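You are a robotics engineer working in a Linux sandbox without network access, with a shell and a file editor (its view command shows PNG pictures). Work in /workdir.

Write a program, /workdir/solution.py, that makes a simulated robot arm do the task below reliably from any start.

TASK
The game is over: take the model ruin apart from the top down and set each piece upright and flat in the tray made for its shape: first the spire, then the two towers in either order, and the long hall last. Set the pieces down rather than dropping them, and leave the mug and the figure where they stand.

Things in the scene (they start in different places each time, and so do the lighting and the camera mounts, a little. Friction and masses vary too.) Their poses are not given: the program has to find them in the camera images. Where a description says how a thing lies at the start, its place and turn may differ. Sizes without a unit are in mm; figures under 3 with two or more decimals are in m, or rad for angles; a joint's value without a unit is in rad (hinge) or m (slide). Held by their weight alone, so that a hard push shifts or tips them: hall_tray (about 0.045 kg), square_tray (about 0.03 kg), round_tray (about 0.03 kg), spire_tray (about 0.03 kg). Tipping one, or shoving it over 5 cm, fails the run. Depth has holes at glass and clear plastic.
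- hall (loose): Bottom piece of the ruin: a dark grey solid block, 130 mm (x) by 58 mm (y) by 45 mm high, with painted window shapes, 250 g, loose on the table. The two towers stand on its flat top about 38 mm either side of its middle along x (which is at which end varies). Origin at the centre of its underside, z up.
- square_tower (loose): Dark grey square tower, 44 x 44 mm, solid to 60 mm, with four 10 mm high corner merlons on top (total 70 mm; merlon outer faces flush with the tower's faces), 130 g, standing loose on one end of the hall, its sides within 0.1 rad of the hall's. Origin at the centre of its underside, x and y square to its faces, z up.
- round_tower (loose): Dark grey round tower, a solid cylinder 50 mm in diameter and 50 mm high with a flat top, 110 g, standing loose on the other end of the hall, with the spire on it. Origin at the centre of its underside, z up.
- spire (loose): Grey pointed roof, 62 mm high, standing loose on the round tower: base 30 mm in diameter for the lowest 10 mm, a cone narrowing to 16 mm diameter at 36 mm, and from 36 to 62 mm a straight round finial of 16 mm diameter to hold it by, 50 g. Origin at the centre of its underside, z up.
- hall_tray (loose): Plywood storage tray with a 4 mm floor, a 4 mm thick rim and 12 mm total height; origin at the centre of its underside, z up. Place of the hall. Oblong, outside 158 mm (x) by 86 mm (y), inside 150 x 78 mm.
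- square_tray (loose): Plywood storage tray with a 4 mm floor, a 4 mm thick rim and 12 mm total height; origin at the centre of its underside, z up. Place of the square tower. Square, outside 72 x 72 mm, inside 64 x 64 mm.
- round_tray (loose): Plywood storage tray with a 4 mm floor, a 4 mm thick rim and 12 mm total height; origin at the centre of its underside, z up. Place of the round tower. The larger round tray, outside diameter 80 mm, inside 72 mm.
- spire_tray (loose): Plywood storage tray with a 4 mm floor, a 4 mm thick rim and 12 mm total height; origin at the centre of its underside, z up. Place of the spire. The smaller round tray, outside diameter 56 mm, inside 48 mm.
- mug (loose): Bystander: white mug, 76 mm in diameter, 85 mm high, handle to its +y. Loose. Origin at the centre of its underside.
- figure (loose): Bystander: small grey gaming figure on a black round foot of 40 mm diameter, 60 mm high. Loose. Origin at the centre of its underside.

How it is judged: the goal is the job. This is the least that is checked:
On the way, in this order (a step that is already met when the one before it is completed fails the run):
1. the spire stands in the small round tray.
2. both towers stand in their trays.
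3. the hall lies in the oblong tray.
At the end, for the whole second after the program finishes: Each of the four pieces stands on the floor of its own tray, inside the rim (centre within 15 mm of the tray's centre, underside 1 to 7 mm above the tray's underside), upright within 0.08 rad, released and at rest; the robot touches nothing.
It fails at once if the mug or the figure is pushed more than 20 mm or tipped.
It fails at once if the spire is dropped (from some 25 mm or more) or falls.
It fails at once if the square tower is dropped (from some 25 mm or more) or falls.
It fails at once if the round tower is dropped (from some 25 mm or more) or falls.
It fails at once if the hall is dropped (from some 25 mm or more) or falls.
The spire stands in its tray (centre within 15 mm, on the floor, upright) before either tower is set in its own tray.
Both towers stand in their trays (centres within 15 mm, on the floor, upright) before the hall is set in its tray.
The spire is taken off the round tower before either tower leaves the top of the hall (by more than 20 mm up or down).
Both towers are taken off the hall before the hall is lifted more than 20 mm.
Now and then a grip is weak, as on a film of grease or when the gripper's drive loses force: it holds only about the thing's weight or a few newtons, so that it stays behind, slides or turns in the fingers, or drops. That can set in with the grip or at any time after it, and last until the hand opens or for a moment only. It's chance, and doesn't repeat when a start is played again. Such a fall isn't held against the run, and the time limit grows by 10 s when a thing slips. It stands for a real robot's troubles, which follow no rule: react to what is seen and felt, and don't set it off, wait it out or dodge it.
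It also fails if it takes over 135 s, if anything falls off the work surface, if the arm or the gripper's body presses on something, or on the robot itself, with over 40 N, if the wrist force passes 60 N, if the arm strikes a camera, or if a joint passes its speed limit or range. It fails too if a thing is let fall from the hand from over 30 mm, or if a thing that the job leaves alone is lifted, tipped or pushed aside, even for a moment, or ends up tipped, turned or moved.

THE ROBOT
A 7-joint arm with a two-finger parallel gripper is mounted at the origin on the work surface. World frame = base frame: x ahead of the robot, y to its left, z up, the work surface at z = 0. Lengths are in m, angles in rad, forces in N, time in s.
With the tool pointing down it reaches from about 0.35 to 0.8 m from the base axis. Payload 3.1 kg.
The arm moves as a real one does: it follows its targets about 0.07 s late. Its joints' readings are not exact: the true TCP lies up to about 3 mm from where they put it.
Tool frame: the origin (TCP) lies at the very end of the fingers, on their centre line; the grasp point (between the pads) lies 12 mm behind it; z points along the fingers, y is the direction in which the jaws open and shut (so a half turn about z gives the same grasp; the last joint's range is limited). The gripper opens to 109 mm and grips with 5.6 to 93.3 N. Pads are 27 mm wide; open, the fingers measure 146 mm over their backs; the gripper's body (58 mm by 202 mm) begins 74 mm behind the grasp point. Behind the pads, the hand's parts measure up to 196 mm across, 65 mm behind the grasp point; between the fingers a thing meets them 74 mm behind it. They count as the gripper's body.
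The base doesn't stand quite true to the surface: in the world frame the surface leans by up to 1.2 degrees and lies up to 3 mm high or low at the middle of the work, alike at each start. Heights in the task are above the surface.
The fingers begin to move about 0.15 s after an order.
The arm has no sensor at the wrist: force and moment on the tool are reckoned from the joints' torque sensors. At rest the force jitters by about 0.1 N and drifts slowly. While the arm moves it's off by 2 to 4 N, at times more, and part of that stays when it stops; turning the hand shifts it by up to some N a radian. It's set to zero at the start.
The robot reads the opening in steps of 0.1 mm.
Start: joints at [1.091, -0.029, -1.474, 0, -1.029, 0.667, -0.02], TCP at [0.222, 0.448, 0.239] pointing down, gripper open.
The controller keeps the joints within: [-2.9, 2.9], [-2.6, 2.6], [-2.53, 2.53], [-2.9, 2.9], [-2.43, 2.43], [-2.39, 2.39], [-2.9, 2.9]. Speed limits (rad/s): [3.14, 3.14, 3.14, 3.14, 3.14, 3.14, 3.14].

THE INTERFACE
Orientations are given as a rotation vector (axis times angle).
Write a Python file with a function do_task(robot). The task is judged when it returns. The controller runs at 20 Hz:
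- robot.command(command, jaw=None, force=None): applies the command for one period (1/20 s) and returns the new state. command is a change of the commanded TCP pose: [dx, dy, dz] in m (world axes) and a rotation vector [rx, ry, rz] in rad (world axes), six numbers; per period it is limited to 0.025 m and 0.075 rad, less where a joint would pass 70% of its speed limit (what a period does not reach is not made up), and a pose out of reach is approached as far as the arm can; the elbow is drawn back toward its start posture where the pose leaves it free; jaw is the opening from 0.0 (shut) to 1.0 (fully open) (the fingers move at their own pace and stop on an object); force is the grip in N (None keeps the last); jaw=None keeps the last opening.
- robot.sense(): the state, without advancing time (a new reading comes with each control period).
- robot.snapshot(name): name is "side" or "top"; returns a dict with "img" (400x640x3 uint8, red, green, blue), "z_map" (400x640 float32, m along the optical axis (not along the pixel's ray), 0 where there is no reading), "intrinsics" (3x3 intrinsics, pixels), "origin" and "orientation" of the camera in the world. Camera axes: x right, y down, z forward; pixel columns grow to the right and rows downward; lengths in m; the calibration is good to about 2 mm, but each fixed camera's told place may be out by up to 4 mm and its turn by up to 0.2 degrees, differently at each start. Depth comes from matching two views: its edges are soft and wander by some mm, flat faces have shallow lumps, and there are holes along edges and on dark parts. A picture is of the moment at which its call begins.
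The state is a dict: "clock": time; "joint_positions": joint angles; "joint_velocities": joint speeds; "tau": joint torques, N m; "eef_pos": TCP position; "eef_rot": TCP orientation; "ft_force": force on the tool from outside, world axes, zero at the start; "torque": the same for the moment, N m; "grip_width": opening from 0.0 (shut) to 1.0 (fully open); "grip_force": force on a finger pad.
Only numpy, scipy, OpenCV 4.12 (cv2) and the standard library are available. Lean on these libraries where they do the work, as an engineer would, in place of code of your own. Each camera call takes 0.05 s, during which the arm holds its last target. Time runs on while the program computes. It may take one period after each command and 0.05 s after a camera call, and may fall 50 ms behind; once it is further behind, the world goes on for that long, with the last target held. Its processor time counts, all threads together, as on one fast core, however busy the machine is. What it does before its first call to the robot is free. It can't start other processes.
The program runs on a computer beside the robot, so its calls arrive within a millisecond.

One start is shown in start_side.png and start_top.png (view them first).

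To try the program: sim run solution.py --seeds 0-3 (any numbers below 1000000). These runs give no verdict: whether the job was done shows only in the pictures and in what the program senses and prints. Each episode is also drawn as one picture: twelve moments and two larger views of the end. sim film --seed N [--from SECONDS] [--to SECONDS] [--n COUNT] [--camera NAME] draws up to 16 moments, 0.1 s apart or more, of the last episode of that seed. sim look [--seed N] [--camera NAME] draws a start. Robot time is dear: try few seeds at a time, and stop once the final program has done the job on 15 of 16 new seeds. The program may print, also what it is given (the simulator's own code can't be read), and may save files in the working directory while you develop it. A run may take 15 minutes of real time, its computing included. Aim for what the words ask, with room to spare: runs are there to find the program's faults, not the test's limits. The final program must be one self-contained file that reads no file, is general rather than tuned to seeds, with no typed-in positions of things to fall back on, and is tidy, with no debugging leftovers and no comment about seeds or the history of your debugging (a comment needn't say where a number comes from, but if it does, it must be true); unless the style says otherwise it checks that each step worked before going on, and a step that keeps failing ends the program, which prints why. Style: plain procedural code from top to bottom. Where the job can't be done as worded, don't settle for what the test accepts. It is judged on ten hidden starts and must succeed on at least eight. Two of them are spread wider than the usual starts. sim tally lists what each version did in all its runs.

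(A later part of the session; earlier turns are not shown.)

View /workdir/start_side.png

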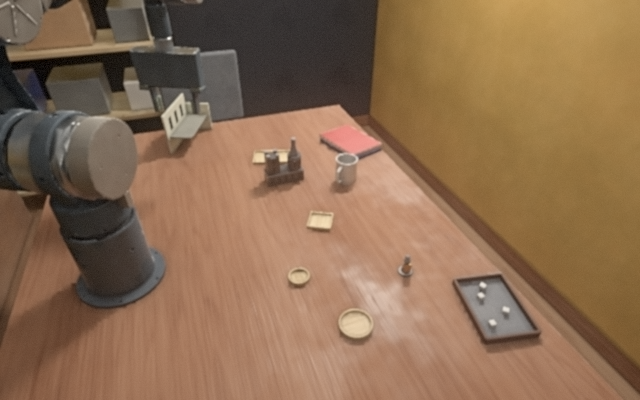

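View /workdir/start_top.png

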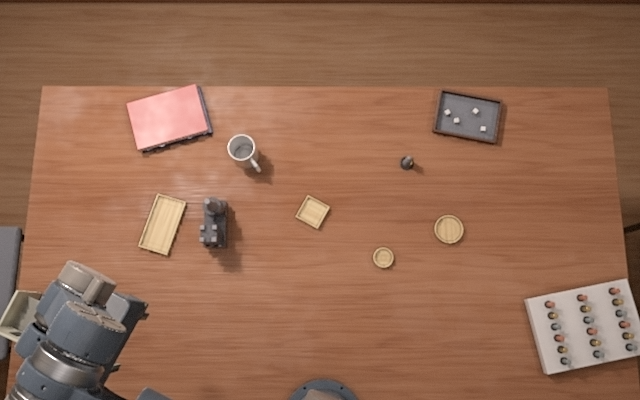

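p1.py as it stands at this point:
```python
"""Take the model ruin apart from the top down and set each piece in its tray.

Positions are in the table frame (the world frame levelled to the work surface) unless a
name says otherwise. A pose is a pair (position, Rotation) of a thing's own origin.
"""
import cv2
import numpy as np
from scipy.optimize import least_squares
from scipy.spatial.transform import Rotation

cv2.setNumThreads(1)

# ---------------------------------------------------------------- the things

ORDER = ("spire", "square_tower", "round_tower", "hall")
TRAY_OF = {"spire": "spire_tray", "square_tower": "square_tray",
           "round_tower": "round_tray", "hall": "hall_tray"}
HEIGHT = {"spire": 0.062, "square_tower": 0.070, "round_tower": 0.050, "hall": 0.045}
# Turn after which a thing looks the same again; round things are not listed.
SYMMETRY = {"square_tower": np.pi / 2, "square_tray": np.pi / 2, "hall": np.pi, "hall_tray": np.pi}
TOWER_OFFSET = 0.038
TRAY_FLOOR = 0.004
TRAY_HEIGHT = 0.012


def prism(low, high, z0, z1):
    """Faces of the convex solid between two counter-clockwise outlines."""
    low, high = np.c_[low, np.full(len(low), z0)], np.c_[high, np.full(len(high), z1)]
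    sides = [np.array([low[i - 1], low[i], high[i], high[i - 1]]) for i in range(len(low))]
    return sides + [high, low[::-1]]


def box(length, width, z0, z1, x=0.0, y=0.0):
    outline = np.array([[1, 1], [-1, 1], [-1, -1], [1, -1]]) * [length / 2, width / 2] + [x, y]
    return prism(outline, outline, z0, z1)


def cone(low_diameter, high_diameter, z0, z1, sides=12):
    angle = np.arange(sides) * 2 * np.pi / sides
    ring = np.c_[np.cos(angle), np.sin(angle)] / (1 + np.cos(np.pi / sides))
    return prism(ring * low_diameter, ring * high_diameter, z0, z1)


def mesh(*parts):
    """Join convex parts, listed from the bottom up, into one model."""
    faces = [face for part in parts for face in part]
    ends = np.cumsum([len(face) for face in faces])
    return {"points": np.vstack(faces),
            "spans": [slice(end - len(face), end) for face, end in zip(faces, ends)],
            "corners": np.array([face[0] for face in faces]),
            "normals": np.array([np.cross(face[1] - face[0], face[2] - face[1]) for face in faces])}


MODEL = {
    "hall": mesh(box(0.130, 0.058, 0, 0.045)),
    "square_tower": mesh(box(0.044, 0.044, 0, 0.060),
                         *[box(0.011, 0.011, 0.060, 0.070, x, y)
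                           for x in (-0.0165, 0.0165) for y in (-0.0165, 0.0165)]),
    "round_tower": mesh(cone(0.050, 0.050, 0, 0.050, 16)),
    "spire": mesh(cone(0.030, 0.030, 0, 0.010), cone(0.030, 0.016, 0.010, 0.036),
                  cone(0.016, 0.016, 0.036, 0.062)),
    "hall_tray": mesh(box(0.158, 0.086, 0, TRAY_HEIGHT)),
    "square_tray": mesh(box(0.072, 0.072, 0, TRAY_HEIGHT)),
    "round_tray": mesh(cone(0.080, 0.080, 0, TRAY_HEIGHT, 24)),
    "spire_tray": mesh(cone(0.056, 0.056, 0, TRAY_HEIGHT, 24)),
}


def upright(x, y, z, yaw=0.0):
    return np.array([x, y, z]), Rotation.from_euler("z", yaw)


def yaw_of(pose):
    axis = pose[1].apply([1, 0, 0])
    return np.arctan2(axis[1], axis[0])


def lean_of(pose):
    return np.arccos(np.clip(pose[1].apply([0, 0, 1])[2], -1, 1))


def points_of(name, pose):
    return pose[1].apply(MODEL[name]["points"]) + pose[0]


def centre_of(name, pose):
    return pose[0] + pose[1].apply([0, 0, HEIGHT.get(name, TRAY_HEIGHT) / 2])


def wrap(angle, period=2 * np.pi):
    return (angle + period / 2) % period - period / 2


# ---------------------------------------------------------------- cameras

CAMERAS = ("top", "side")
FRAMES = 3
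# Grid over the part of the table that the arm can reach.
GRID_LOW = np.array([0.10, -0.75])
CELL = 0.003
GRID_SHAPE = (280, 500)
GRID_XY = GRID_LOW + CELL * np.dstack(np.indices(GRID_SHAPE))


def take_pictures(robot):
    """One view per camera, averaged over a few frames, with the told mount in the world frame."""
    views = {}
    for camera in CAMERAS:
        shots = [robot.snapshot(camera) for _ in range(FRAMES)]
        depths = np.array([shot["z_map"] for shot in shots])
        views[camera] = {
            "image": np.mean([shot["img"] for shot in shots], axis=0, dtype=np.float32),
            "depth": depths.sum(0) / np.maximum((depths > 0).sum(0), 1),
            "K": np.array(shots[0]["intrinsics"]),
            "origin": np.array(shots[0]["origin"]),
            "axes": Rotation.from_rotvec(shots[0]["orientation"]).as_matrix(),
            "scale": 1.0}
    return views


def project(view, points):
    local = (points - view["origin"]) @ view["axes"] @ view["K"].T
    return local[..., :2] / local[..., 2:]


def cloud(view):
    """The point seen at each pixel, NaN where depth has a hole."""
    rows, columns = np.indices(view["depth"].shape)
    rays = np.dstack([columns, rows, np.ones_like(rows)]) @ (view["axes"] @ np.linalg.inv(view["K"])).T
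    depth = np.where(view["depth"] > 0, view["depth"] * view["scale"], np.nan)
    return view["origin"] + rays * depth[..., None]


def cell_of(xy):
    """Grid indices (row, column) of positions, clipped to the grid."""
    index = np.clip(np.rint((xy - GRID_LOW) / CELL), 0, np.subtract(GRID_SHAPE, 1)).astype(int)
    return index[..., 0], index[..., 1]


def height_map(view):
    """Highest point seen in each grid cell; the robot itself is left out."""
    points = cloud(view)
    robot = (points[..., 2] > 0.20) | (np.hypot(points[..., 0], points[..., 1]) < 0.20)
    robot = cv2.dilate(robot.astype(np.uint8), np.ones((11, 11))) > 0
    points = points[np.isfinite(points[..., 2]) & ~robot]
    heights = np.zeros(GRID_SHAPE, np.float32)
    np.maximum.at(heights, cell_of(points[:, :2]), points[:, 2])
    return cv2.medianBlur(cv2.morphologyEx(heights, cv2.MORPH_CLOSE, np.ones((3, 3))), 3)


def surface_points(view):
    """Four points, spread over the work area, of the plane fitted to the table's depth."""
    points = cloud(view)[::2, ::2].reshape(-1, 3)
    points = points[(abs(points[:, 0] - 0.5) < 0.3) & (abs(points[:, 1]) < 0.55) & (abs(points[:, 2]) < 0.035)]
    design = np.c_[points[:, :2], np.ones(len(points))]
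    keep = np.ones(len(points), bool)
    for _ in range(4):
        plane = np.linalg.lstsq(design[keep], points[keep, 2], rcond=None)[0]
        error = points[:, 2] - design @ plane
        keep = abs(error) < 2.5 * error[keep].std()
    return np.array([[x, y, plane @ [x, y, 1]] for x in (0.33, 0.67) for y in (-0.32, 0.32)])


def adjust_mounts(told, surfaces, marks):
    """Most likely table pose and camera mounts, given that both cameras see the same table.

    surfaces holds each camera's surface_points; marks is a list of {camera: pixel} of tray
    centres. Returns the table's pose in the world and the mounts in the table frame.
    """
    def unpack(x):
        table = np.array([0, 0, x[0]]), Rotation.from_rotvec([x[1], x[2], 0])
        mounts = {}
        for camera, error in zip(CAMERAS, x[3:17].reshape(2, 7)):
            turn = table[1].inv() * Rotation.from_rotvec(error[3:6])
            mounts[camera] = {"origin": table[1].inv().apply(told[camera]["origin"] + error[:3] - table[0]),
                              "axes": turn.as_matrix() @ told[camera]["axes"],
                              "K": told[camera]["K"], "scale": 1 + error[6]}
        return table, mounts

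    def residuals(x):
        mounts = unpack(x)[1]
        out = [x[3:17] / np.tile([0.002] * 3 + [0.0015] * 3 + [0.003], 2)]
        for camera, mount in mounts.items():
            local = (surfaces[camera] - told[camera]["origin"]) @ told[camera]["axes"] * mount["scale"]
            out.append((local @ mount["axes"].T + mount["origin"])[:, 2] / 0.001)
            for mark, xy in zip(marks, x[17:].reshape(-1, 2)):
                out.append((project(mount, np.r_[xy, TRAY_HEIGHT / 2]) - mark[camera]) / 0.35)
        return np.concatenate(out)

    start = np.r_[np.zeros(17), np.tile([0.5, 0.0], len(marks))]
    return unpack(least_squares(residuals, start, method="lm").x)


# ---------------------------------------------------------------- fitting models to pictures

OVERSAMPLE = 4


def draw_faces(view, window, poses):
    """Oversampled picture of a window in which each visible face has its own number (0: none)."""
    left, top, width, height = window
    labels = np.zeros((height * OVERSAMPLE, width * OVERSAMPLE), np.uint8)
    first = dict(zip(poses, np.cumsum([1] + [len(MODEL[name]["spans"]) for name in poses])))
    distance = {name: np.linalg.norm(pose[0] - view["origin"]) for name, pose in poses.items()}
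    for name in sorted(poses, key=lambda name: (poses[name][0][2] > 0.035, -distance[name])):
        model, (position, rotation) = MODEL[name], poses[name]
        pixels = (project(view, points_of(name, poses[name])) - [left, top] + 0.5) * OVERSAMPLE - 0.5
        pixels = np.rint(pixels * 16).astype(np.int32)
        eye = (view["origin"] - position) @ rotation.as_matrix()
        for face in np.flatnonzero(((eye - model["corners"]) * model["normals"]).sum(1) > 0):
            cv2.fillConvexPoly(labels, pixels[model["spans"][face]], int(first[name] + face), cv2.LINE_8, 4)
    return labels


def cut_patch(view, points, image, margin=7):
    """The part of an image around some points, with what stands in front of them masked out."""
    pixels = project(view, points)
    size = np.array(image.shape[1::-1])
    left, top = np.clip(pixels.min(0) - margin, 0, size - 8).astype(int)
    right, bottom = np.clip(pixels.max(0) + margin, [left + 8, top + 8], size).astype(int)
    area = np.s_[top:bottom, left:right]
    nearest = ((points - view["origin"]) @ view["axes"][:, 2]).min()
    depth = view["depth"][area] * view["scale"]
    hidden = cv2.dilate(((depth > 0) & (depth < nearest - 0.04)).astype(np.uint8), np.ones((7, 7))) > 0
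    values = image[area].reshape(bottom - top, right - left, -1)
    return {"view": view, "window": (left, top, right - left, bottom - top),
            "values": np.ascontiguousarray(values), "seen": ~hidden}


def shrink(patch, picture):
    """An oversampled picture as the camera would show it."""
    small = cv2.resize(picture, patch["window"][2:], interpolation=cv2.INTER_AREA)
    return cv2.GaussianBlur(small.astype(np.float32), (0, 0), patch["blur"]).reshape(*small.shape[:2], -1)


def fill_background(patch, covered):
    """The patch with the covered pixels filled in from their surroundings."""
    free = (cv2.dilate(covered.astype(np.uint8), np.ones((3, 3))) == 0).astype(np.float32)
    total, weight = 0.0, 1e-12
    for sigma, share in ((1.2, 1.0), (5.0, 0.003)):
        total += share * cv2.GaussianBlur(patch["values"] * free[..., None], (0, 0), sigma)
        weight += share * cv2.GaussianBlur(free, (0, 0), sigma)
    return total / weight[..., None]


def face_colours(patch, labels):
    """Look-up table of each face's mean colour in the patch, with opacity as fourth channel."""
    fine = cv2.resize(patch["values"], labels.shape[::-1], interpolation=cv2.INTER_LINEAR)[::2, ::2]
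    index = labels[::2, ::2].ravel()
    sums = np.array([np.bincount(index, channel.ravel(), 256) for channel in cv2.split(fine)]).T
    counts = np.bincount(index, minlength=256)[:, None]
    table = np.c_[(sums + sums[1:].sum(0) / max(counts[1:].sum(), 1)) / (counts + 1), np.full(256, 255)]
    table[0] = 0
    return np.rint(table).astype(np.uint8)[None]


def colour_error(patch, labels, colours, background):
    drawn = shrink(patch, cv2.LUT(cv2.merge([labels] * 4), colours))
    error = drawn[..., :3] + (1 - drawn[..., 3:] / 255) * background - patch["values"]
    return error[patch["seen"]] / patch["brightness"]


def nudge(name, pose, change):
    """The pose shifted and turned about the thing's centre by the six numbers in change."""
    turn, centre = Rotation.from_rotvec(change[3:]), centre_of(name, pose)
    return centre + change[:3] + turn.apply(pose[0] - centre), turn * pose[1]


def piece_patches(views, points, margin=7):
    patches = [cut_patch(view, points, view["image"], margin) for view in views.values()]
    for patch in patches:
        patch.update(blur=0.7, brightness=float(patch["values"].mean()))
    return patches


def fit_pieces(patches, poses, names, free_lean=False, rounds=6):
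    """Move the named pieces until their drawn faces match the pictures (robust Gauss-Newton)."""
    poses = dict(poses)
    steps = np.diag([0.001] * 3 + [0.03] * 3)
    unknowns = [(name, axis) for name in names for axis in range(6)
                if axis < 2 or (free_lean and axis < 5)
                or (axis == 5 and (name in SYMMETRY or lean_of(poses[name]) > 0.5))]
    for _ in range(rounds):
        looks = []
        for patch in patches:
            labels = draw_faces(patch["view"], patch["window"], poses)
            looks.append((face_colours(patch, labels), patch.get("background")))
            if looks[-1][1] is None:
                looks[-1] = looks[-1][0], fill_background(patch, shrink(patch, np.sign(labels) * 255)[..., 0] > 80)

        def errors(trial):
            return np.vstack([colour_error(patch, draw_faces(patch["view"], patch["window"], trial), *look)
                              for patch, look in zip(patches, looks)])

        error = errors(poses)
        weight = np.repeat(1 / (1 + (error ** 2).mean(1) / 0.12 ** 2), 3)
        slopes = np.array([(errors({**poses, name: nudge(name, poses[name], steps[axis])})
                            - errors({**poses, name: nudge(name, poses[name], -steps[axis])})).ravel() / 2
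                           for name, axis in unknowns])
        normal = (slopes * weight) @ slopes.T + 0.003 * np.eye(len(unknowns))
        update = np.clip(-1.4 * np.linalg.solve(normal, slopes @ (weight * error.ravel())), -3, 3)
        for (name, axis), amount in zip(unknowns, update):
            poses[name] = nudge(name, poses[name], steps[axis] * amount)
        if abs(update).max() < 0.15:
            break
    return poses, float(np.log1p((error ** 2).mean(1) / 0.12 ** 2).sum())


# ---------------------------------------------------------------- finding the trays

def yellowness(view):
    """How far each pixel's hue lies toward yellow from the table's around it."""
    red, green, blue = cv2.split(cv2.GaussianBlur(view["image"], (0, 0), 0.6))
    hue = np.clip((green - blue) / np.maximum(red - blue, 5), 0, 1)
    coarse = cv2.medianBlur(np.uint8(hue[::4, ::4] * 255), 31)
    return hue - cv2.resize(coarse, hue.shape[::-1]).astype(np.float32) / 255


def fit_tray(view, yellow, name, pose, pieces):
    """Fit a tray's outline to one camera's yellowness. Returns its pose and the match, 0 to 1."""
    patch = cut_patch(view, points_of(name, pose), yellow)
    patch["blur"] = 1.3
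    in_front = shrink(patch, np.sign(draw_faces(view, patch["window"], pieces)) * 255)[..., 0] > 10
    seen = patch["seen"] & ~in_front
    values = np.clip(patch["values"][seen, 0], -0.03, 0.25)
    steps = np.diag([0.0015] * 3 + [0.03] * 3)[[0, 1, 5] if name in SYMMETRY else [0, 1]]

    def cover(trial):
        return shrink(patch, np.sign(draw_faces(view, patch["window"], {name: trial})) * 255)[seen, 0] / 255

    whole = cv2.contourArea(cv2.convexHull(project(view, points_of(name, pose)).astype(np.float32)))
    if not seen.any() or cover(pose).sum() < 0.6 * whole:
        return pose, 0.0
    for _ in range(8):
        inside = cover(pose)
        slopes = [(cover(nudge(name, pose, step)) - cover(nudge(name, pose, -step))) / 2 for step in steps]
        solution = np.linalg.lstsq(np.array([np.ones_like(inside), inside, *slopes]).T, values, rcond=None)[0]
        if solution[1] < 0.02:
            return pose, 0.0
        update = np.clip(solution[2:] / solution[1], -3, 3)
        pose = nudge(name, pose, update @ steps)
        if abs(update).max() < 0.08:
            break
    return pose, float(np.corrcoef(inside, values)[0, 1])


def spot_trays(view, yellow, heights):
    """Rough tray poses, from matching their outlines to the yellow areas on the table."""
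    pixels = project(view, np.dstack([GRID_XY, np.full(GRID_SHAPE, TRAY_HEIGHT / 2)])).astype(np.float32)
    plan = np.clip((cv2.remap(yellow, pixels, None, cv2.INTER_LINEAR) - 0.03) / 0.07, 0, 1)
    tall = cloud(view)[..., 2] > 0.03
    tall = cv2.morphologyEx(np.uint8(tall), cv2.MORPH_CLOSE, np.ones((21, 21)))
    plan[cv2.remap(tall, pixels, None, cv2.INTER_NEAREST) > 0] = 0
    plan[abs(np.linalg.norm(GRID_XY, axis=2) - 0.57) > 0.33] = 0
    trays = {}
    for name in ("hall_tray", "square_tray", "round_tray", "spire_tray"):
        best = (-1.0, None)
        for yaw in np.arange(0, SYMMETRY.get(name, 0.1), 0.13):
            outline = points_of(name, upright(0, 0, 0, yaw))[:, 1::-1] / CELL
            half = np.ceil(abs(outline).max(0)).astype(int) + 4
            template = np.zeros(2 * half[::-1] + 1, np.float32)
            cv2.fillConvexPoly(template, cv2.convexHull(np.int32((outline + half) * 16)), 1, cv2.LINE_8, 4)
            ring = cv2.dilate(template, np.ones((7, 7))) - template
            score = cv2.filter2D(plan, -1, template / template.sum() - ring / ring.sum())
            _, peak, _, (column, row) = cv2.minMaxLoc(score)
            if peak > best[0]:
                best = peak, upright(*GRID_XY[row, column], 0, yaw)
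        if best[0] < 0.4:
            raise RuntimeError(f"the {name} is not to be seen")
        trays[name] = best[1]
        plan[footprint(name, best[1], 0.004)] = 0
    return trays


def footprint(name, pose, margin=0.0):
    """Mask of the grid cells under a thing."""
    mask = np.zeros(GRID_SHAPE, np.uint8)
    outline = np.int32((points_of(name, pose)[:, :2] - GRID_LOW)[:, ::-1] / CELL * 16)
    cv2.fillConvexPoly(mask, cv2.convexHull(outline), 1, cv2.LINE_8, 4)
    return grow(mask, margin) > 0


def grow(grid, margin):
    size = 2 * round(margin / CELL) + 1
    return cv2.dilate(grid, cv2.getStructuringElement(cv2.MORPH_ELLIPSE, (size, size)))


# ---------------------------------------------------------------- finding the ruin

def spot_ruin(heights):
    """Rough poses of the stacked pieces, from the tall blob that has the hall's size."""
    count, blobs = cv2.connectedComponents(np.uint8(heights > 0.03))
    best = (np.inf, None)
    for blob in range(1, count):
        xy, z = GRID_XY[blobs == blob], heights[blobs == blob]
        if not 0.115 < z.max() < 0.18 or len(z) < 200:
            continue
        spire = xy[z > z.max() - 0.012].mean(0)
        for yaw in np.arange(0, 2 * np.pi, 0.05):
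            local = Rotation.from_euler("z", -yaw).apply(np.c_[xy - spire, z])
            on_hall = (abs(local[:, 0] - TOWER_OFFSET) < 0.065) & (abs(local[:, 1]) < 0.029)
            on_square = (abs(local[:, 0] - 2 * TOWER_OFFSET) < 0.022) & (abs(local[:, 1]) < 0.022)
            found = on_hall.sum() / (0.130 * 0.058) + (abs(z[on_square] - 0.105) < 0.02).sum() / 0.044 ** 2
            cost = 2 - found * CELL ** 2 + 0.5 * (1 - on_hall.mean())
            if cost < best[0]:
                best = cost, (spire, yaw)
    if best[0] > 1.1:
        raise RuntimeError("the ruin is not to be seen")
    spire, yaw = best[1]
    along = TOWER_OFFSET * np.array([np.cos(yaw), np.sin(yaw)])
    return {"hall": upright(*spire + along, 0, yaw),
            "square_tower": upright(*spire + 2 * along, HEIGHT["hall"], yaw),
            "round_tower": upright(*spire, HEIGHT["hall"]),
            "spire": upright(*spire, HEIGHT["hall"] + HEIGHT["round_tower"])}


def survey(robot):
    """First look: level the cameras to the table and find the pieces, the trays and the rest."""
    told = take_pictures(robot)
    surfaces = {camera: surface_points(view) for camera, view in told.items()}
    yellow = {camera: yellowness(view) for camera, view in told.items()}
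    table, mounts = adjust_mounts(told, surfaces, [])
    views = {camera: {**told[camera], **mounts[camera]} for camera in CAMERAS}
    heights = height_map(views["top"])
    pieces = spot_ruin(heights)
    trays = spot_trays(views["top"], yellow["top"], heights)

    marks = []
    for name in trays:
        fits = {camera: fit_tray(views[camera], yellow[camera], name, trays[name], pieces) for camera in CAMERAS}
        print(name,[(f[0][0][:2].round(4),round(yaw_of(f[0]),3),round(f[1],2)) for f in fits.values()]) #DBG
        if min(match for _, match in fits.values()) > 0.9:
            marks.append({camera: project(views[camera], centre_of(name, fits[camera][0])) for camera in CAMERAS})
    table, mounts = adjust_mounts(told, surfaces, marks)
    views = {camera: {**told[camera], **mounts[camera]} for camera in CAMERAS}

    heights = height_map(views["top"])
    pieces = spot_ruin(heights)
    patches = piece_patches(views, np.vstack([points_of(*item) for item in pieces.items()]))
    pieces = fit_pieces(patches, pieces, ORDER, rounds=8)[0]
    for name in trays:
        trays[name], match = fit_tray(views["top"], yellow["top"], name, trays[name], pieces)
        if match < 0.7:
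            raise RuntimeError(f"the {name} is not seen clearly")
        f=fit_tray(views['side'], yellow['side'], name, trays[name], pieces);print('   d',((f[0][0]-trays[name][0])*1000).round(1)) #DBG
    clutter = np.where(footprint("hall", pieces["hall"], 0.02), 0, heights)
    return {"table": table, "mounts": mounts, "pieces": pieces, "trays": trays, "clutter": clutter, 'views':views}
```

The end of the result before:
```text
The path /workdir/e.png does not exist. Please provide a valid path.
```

```bash
cd /workdir; python3 - <<'E'
s=open('p1.py').read()
a=s.index('def spot_trays');b=s.index('def footprint')
s=s[:a]+'''def tray_match(plan, name):
    """For each grid cell, the best correlation of the plan with a tray there, and that tray's yaw."""
    yaws = np.arange(0, SYMMETRY.get(name, 0.1), 0.13)
    scores = []
    for yaw in yaws:
        outline = points_of(name, upright(0, 0, 0, yaw))[:, 1::-1] / CELL
        half = np.ceil(abs(outline).max(0)).astype(int) + 5
        fine = np.zeros((2 * half[::-1] + 1) * OVERSAMPLE, np.float32)
        cv2.fillConvexPoly(fine, cv2.convexHull(np.int32((outline + half + 0.5) * OVERSAMPLE)), 1)
        template = cv2.resize(fine, 2 * half + 1, interpolation=cv2.INTER_AREA)
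        padded = np.pad(plan, [(half[1],) * 2, (half[0],) * 2])
        scores.append(cv2.matchTemplate(padded, cv2.GaussianBlur(template, (0, 0), 1.2), cv2.TM_CCOEFF_NORMED))
    return np.max(scores, axis=0), yaws[np.argmax(scores, axis=0)]


def spot_trays(view, yellow):
    """Rough tray poses: the flat yellow areas on the table, shared out by their outlines."""
    pixels = project(view, np.dstack([GRID_XY, np.full(GRID_SHAPE, TRAY_HEIGHT / 2)])).astype(np.float32)
    plan = np.clip(cv2.remap(yellow, pixels, None, cv2.INTER_LINEAR), -0.01, 0.25)
    tall = np.uint8(cv2.remap(cloud(view)[..., 2].astype(np.float32), pixels, None, cv2.INTER_NEAREST) > 0.04)
    in_reach = abs(np.linalg.norm(GRID_XY, axis=2) - 0.57) < 0.30
    cores = cv2.erode(np.uint8(plan > 0.045), np.ones((7, 7))) * in_reach
    count, blobs = cv2.connectedComponents(cores)
    areas = [blobs == blob for blob in range(1, count)]
    areas = [area for area in areas if tall[grow(np.uint8(area), 0.012) > 0].mean() < 0.25]
    names = list(TRAY_OF.values())
    matches = [tray_match(plan, name) for name in names]
    table = np.array([[score[area].max() for area in areas] + [0.0] * len(names) for score, _ in matches])
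    print(table[:,:len(areas)].round(2)) #DBG
    trays = {}
    for row, column in zip(*linear_sum_assignment(table, maximize=True)):
        if table[row, column] < 0.7:
            raise RuntimeError(f"the {names[row]} is not to be seen")
        score, yaws = matches[row]
        cell = np.unravel_index(np.argmax(score * areas[column]), GRID_SHAPE)
        trays[names[row]] = upright(*GRID_XY[cell], 0, yaws[cell])
    return trays


'''+s[b:]
s=s.replace('import least_squares','import least_squares, linear_sum_assignment').replace('yellow["top"], heights)','yellow["top"])')
s=s.replace("print(name,[(f[0][0][:2].round(4),round(yaw_of(f[0]),3),round(f[1],2)) for f in fits.values()])","print(name,((fits['top'][0][0]-fits['side'][0][0])*1000).round(1),[round(f[1],2) for f in fits.values()],end=' ')").replace("print('   d',((f[0][0]-trays[name][0])*1000).round(1))","pass")
open('p1.py','w').write(s)
E
export OMP_NUM_THREADS=1 OPENBLAS_NUM_THREADS=1; python3 t1.py
```

View /workdir/d.png

View /workdir/e.png

```text
[[0.61 0.73 0.98 0.73 0.59]
 [0.42 0.96 0.78 0.99 0.68]
 [0.41 0.99 0.78 0.96 0.69]
 [0.07 0.63 0.49 0.64 0.97]]
spire_tray [ 3.2 -1.   0. ] [0.99, 0.97] square_tray [ 3.  -0.2 -0. ] [0.99, 0.98] round_tray [ 2.2 -0.8  0. ] [0.99, 0.97] hall_tray [ 3.4 -1.  -0. ] [0.97, 0.96] 0 t=0.76 z 0.0023 [-0.0051  0.0104  0.    ] [ 0.539 -0.33   0.   ] [34.5 -0.5] -0.032 [-38.   1.] [-42.2   2.9]
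[[0.31 0.55 0.71 0.52 0.74 0.99]
 [0.37 0.62 0.99 0.7  0.96 0.79]
 [0.38 0.58 0.95 0.67 0.99 0.8 ]
 [0.2  0.62 0.62 0.98 0.59 0.44]]
spire_tray [-4.9  3.9  0. ] [0.99, 0.98] square_tray [-4.7  3.7  0. ] [0.99, 0.99] round_tray [-5.8  0.9  0. ] [0.99, 0.71] hall_tray [-5.3  4.5 -0. ] [1.0, 0.98] 1 t=0.68 z 0.0001 [-0.0046  0.0096  0.    ] [0.604 0.084 0.   ] [35.7  1.8] 0.064 [-37.8  -1.3] [-40.4  -0.1]
[[0.77 0.57 0.71 0.99 0.51 0.75]
 [0.7  0.63 0.96 0.75 0.65 0.98]
 [0.64 0.62 0.99 0.77 0.65 0.95]
 [0.52 0.66 0.62 0.3  0.98 0.62]]
spire_tray [-0.4 -7.9  0. ] [0.99, 0.92] square_tray [-0.6 -8.2  0. ] [0.99, 0.97] round_tray [-1.4 -7.9  0. ] [0.99, 0.98] hall_tray [-1.5 -9.8 -0. ] [0.98, 0.94] 2 t=0.69 z 0.0015 [-0.0092  0.0092  0.    ] [0.522 0.288 0.   ] [35.1  0.4] -0.006 [-38.    3.3] [-39.1   2.8]
[[0.79 0.51 0.74 0.75 0.99]
 [0.77 0.67 0.99 0.96 0.79]
 [0.74 0.66 0.96 0.99 0.79]
 [0.57 0.99 0.65 0.6  0.47]]
spire_tray [ 2.2 -5.8  0. ] [0.99, 0.98] square_tray [-0.4 -0.9  0. ] [0.99, 0.0] round_tray [ 0.7 -4.6  0. ] [0.99, 0.98] hall_tray [ 1.6 -4.1  0. ] [0.99, 0.99] 3 t=0.73 z 0.0046 [-0.0069  0.0061  0.    ] [ 0.435  0.31  -0.   ] [32.9  6. ] 0.131 [-41.2   0.5] [-43.7   0.8]
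[[0.52 0.99 0.74 0.75]
 [0.66 0.81 0.99 0.96]
 [0.66 0.81 0.95 0.99]
 [0.99 0.43 0.62 0.64]]
spire_tray [-2.7 -4.   0. ] [0.99, 0.98] square_tray [-0.6 -5.8  0. ] [0.99, 0.98] round_tray [-0.9 -6.1  0. ] [0.99, 0.98] hall_tray [-1.3 -4.  -0. ] [0.99, 0.99] 4 t=0.65 z 0.0002 [-0.0061  0.0103  0.    ] [0.332 0.306 0.   ] [36.9 -0.9] 0.011 [-35.3  -1. ] [-33.8  -1. ]
[[ 0.54  0.54  0.52  0.73  0.99  0.72  0.96]
 [ 0.34  0.31  0.68  0.95  0.79  0.99  0.75]
 [ 0.34  0.32  0.66  0.99  0.79  0.95  0.77]
 [-0.02  0.06  0.99  0.63  0.4   0.66  0.37]]
spire_tray [ 0.8 -5.1  0. ] [0.98, 0.93] square_tray [-1.4 -3.9  0. ] [0.99, 0.91] round_tray [-0.5 -1.   0. ] [0.99, 0.99] hall_tray [ 1.9 -3.5 -0. ] [0.99, 0.92] 5 t=0.81 z 0.0039 [-0.0058  0.0098  0.    ] [ 0.415 -0.303  0.   ] [37.8  2.1] 0.066 [-36.2   1.5] [-41.5   3. ]
[[0.5  0.75 0.78 0.98]
 [0.68 0.99 0.95 0.78]
 [0.66 0.95 0.98 0.78]
 [0.99 0.61 0.61 0.48]]
spire_tray [-3.4 -6.8  0. ] [0.98, 0.95] square_tray [-2.2 -7.   0. ] [0.99, 0.96] round_tray [-4.1 -6.9  0. ] [0.98, 0.97] hall_tray [-4.  -6.6 -0. ] [0.99, 0.97] 6 t=0.72 z 0.0028 [-0.0089  0.0066  0.    ] [ 0.392 -0.352  0.   ] [36.4 -1.3] 0.03 [-38.   -1.6] [-40.3  -2. ]
[[0.99 0.5  0.74 0.67]
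 [0.76 0.66 0.95 0.99]
 [0.76 0.65 0.98 0.95]
 [0.38 0.99 0.61 0.61]]
spire_tray [ 1.5 -7.   0. ] [0.99, 0.96] square_tray [ 1.4 -5.6  0. ] [0.99, 0.96] round_tray [ 0.7 -5.2  0. ] [0.99, 0.98] hall_tray [-0.3 -6.5  0. ] [0.99, 0.95] 7 t=0.66 z 0.0032 [-0.0072  0.0075  0.    ] [0.53  0.033 0.   ] [40.8  0.7] -0.093 [-35.1   2.7] [-34.6   0.6]
[[0.48 0.75 0.81 0.99]
 [0.65 0.96 0.97 0.8 ]
 [0.63 0.99 0.93 0.8 ]
 [0.98 0.63 0.62 0.45]]
spire_tray [ 5.8 -3.2  0. ] [0.99, 0.98] square_tray [ 9.5 -4.8  0. ] [0.97, 0.95] round_tray [ 7.  -2.5  0. ] [0.99, 0.98] hall_tray [ 8.8 -4.  -0. ] [0.99, 0.99] 8 t=0.63 z 0.0022 [-0.0046  0.0095  0.    ] [0.502 0.06  0.   ] [39.1  1.9] 0.105 [-41.4  -0.4] [-36.6  -2.3]
[[0.24 0.56 0.72 0.99 0.76 0.53]
 [0.32 0.66 0.99 0.79 0.96 0.71]
 [0.31 0.62 0.96 0.8  0.99 0.68]
 [0.22 0.65 0.65 0.47 0.63 0.99]]
spire_tray [2.4 2.9 0. ] [0.99, 0.97] square_tray [ 1.4  2.2 -0. ] [0.99, 0.98] round_tray [3.  4.2 0. ] [0.99, 0.98] hall_tray [ 2.2  3.2 -0. ] [0.99, 0.99] 9 t=0.71 z 0.0021 [-0.008   0.0105  0.    ] [ 0.528 -0.338  0.   ] [38.1 -1. ] -0.017 [-33.5  -7.9] [-37.5   2.7]
[[ 0.7   0.5   0.47  0.98  0.52  0.74  0.76]
 [ 0.62  0.32  0.31  0.78  0.66  0.99  0.96]
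 [ 0.57  0.32  0.3   0.78  0.65  0.95  0.99]
 [ 0.45 -0.   -0.04  0.47  0.99  0.63  0.6 ]]
spire_tray [  2.1 -10.3   0. ] [0.98, 0.96] square_tray [  1.2 -10.4   0. ] [0.99, 0.97] round_tray [-1.  -7.4  0. ] [0.99, 0.97] hall_tray [-0.9 -8.3 -0. ] [0.99, 0.98] 10 t=0.59 z 0.0049 [-0.004   0.0116  0.    ] [0.456 0.462 0.   ] [35.5  4.1] -0.023 [-40.3   0.8] [-42.2   2.1]
[[0.58 0.75 0.74 0.99 0.51]
 [0.65 0.96 0.99 0.78 0.67]
 [0.62 0.99 0.95 0.78 0.66]
 [0.63 0.63 0.61 0.45 0.99]]
spire_tray [-5.1  1.6  0. ] [0.99, 0.98] square_tray [-5.6  0.6  0. ] [0.99, 0.98] round_tray [-4.9  1.1  0. ] [0.99, 0.98] hall_tray [-4.5 -0.3  0. ] [0.99, 0.98] 11 t=0.60 z 0.0065 [-0.0071  0.0091  0.    ] [0.418 0.265 0.   ] [37.4  0.4] -0.066 [-35.9   3.9] [-38.7   1.1]
```

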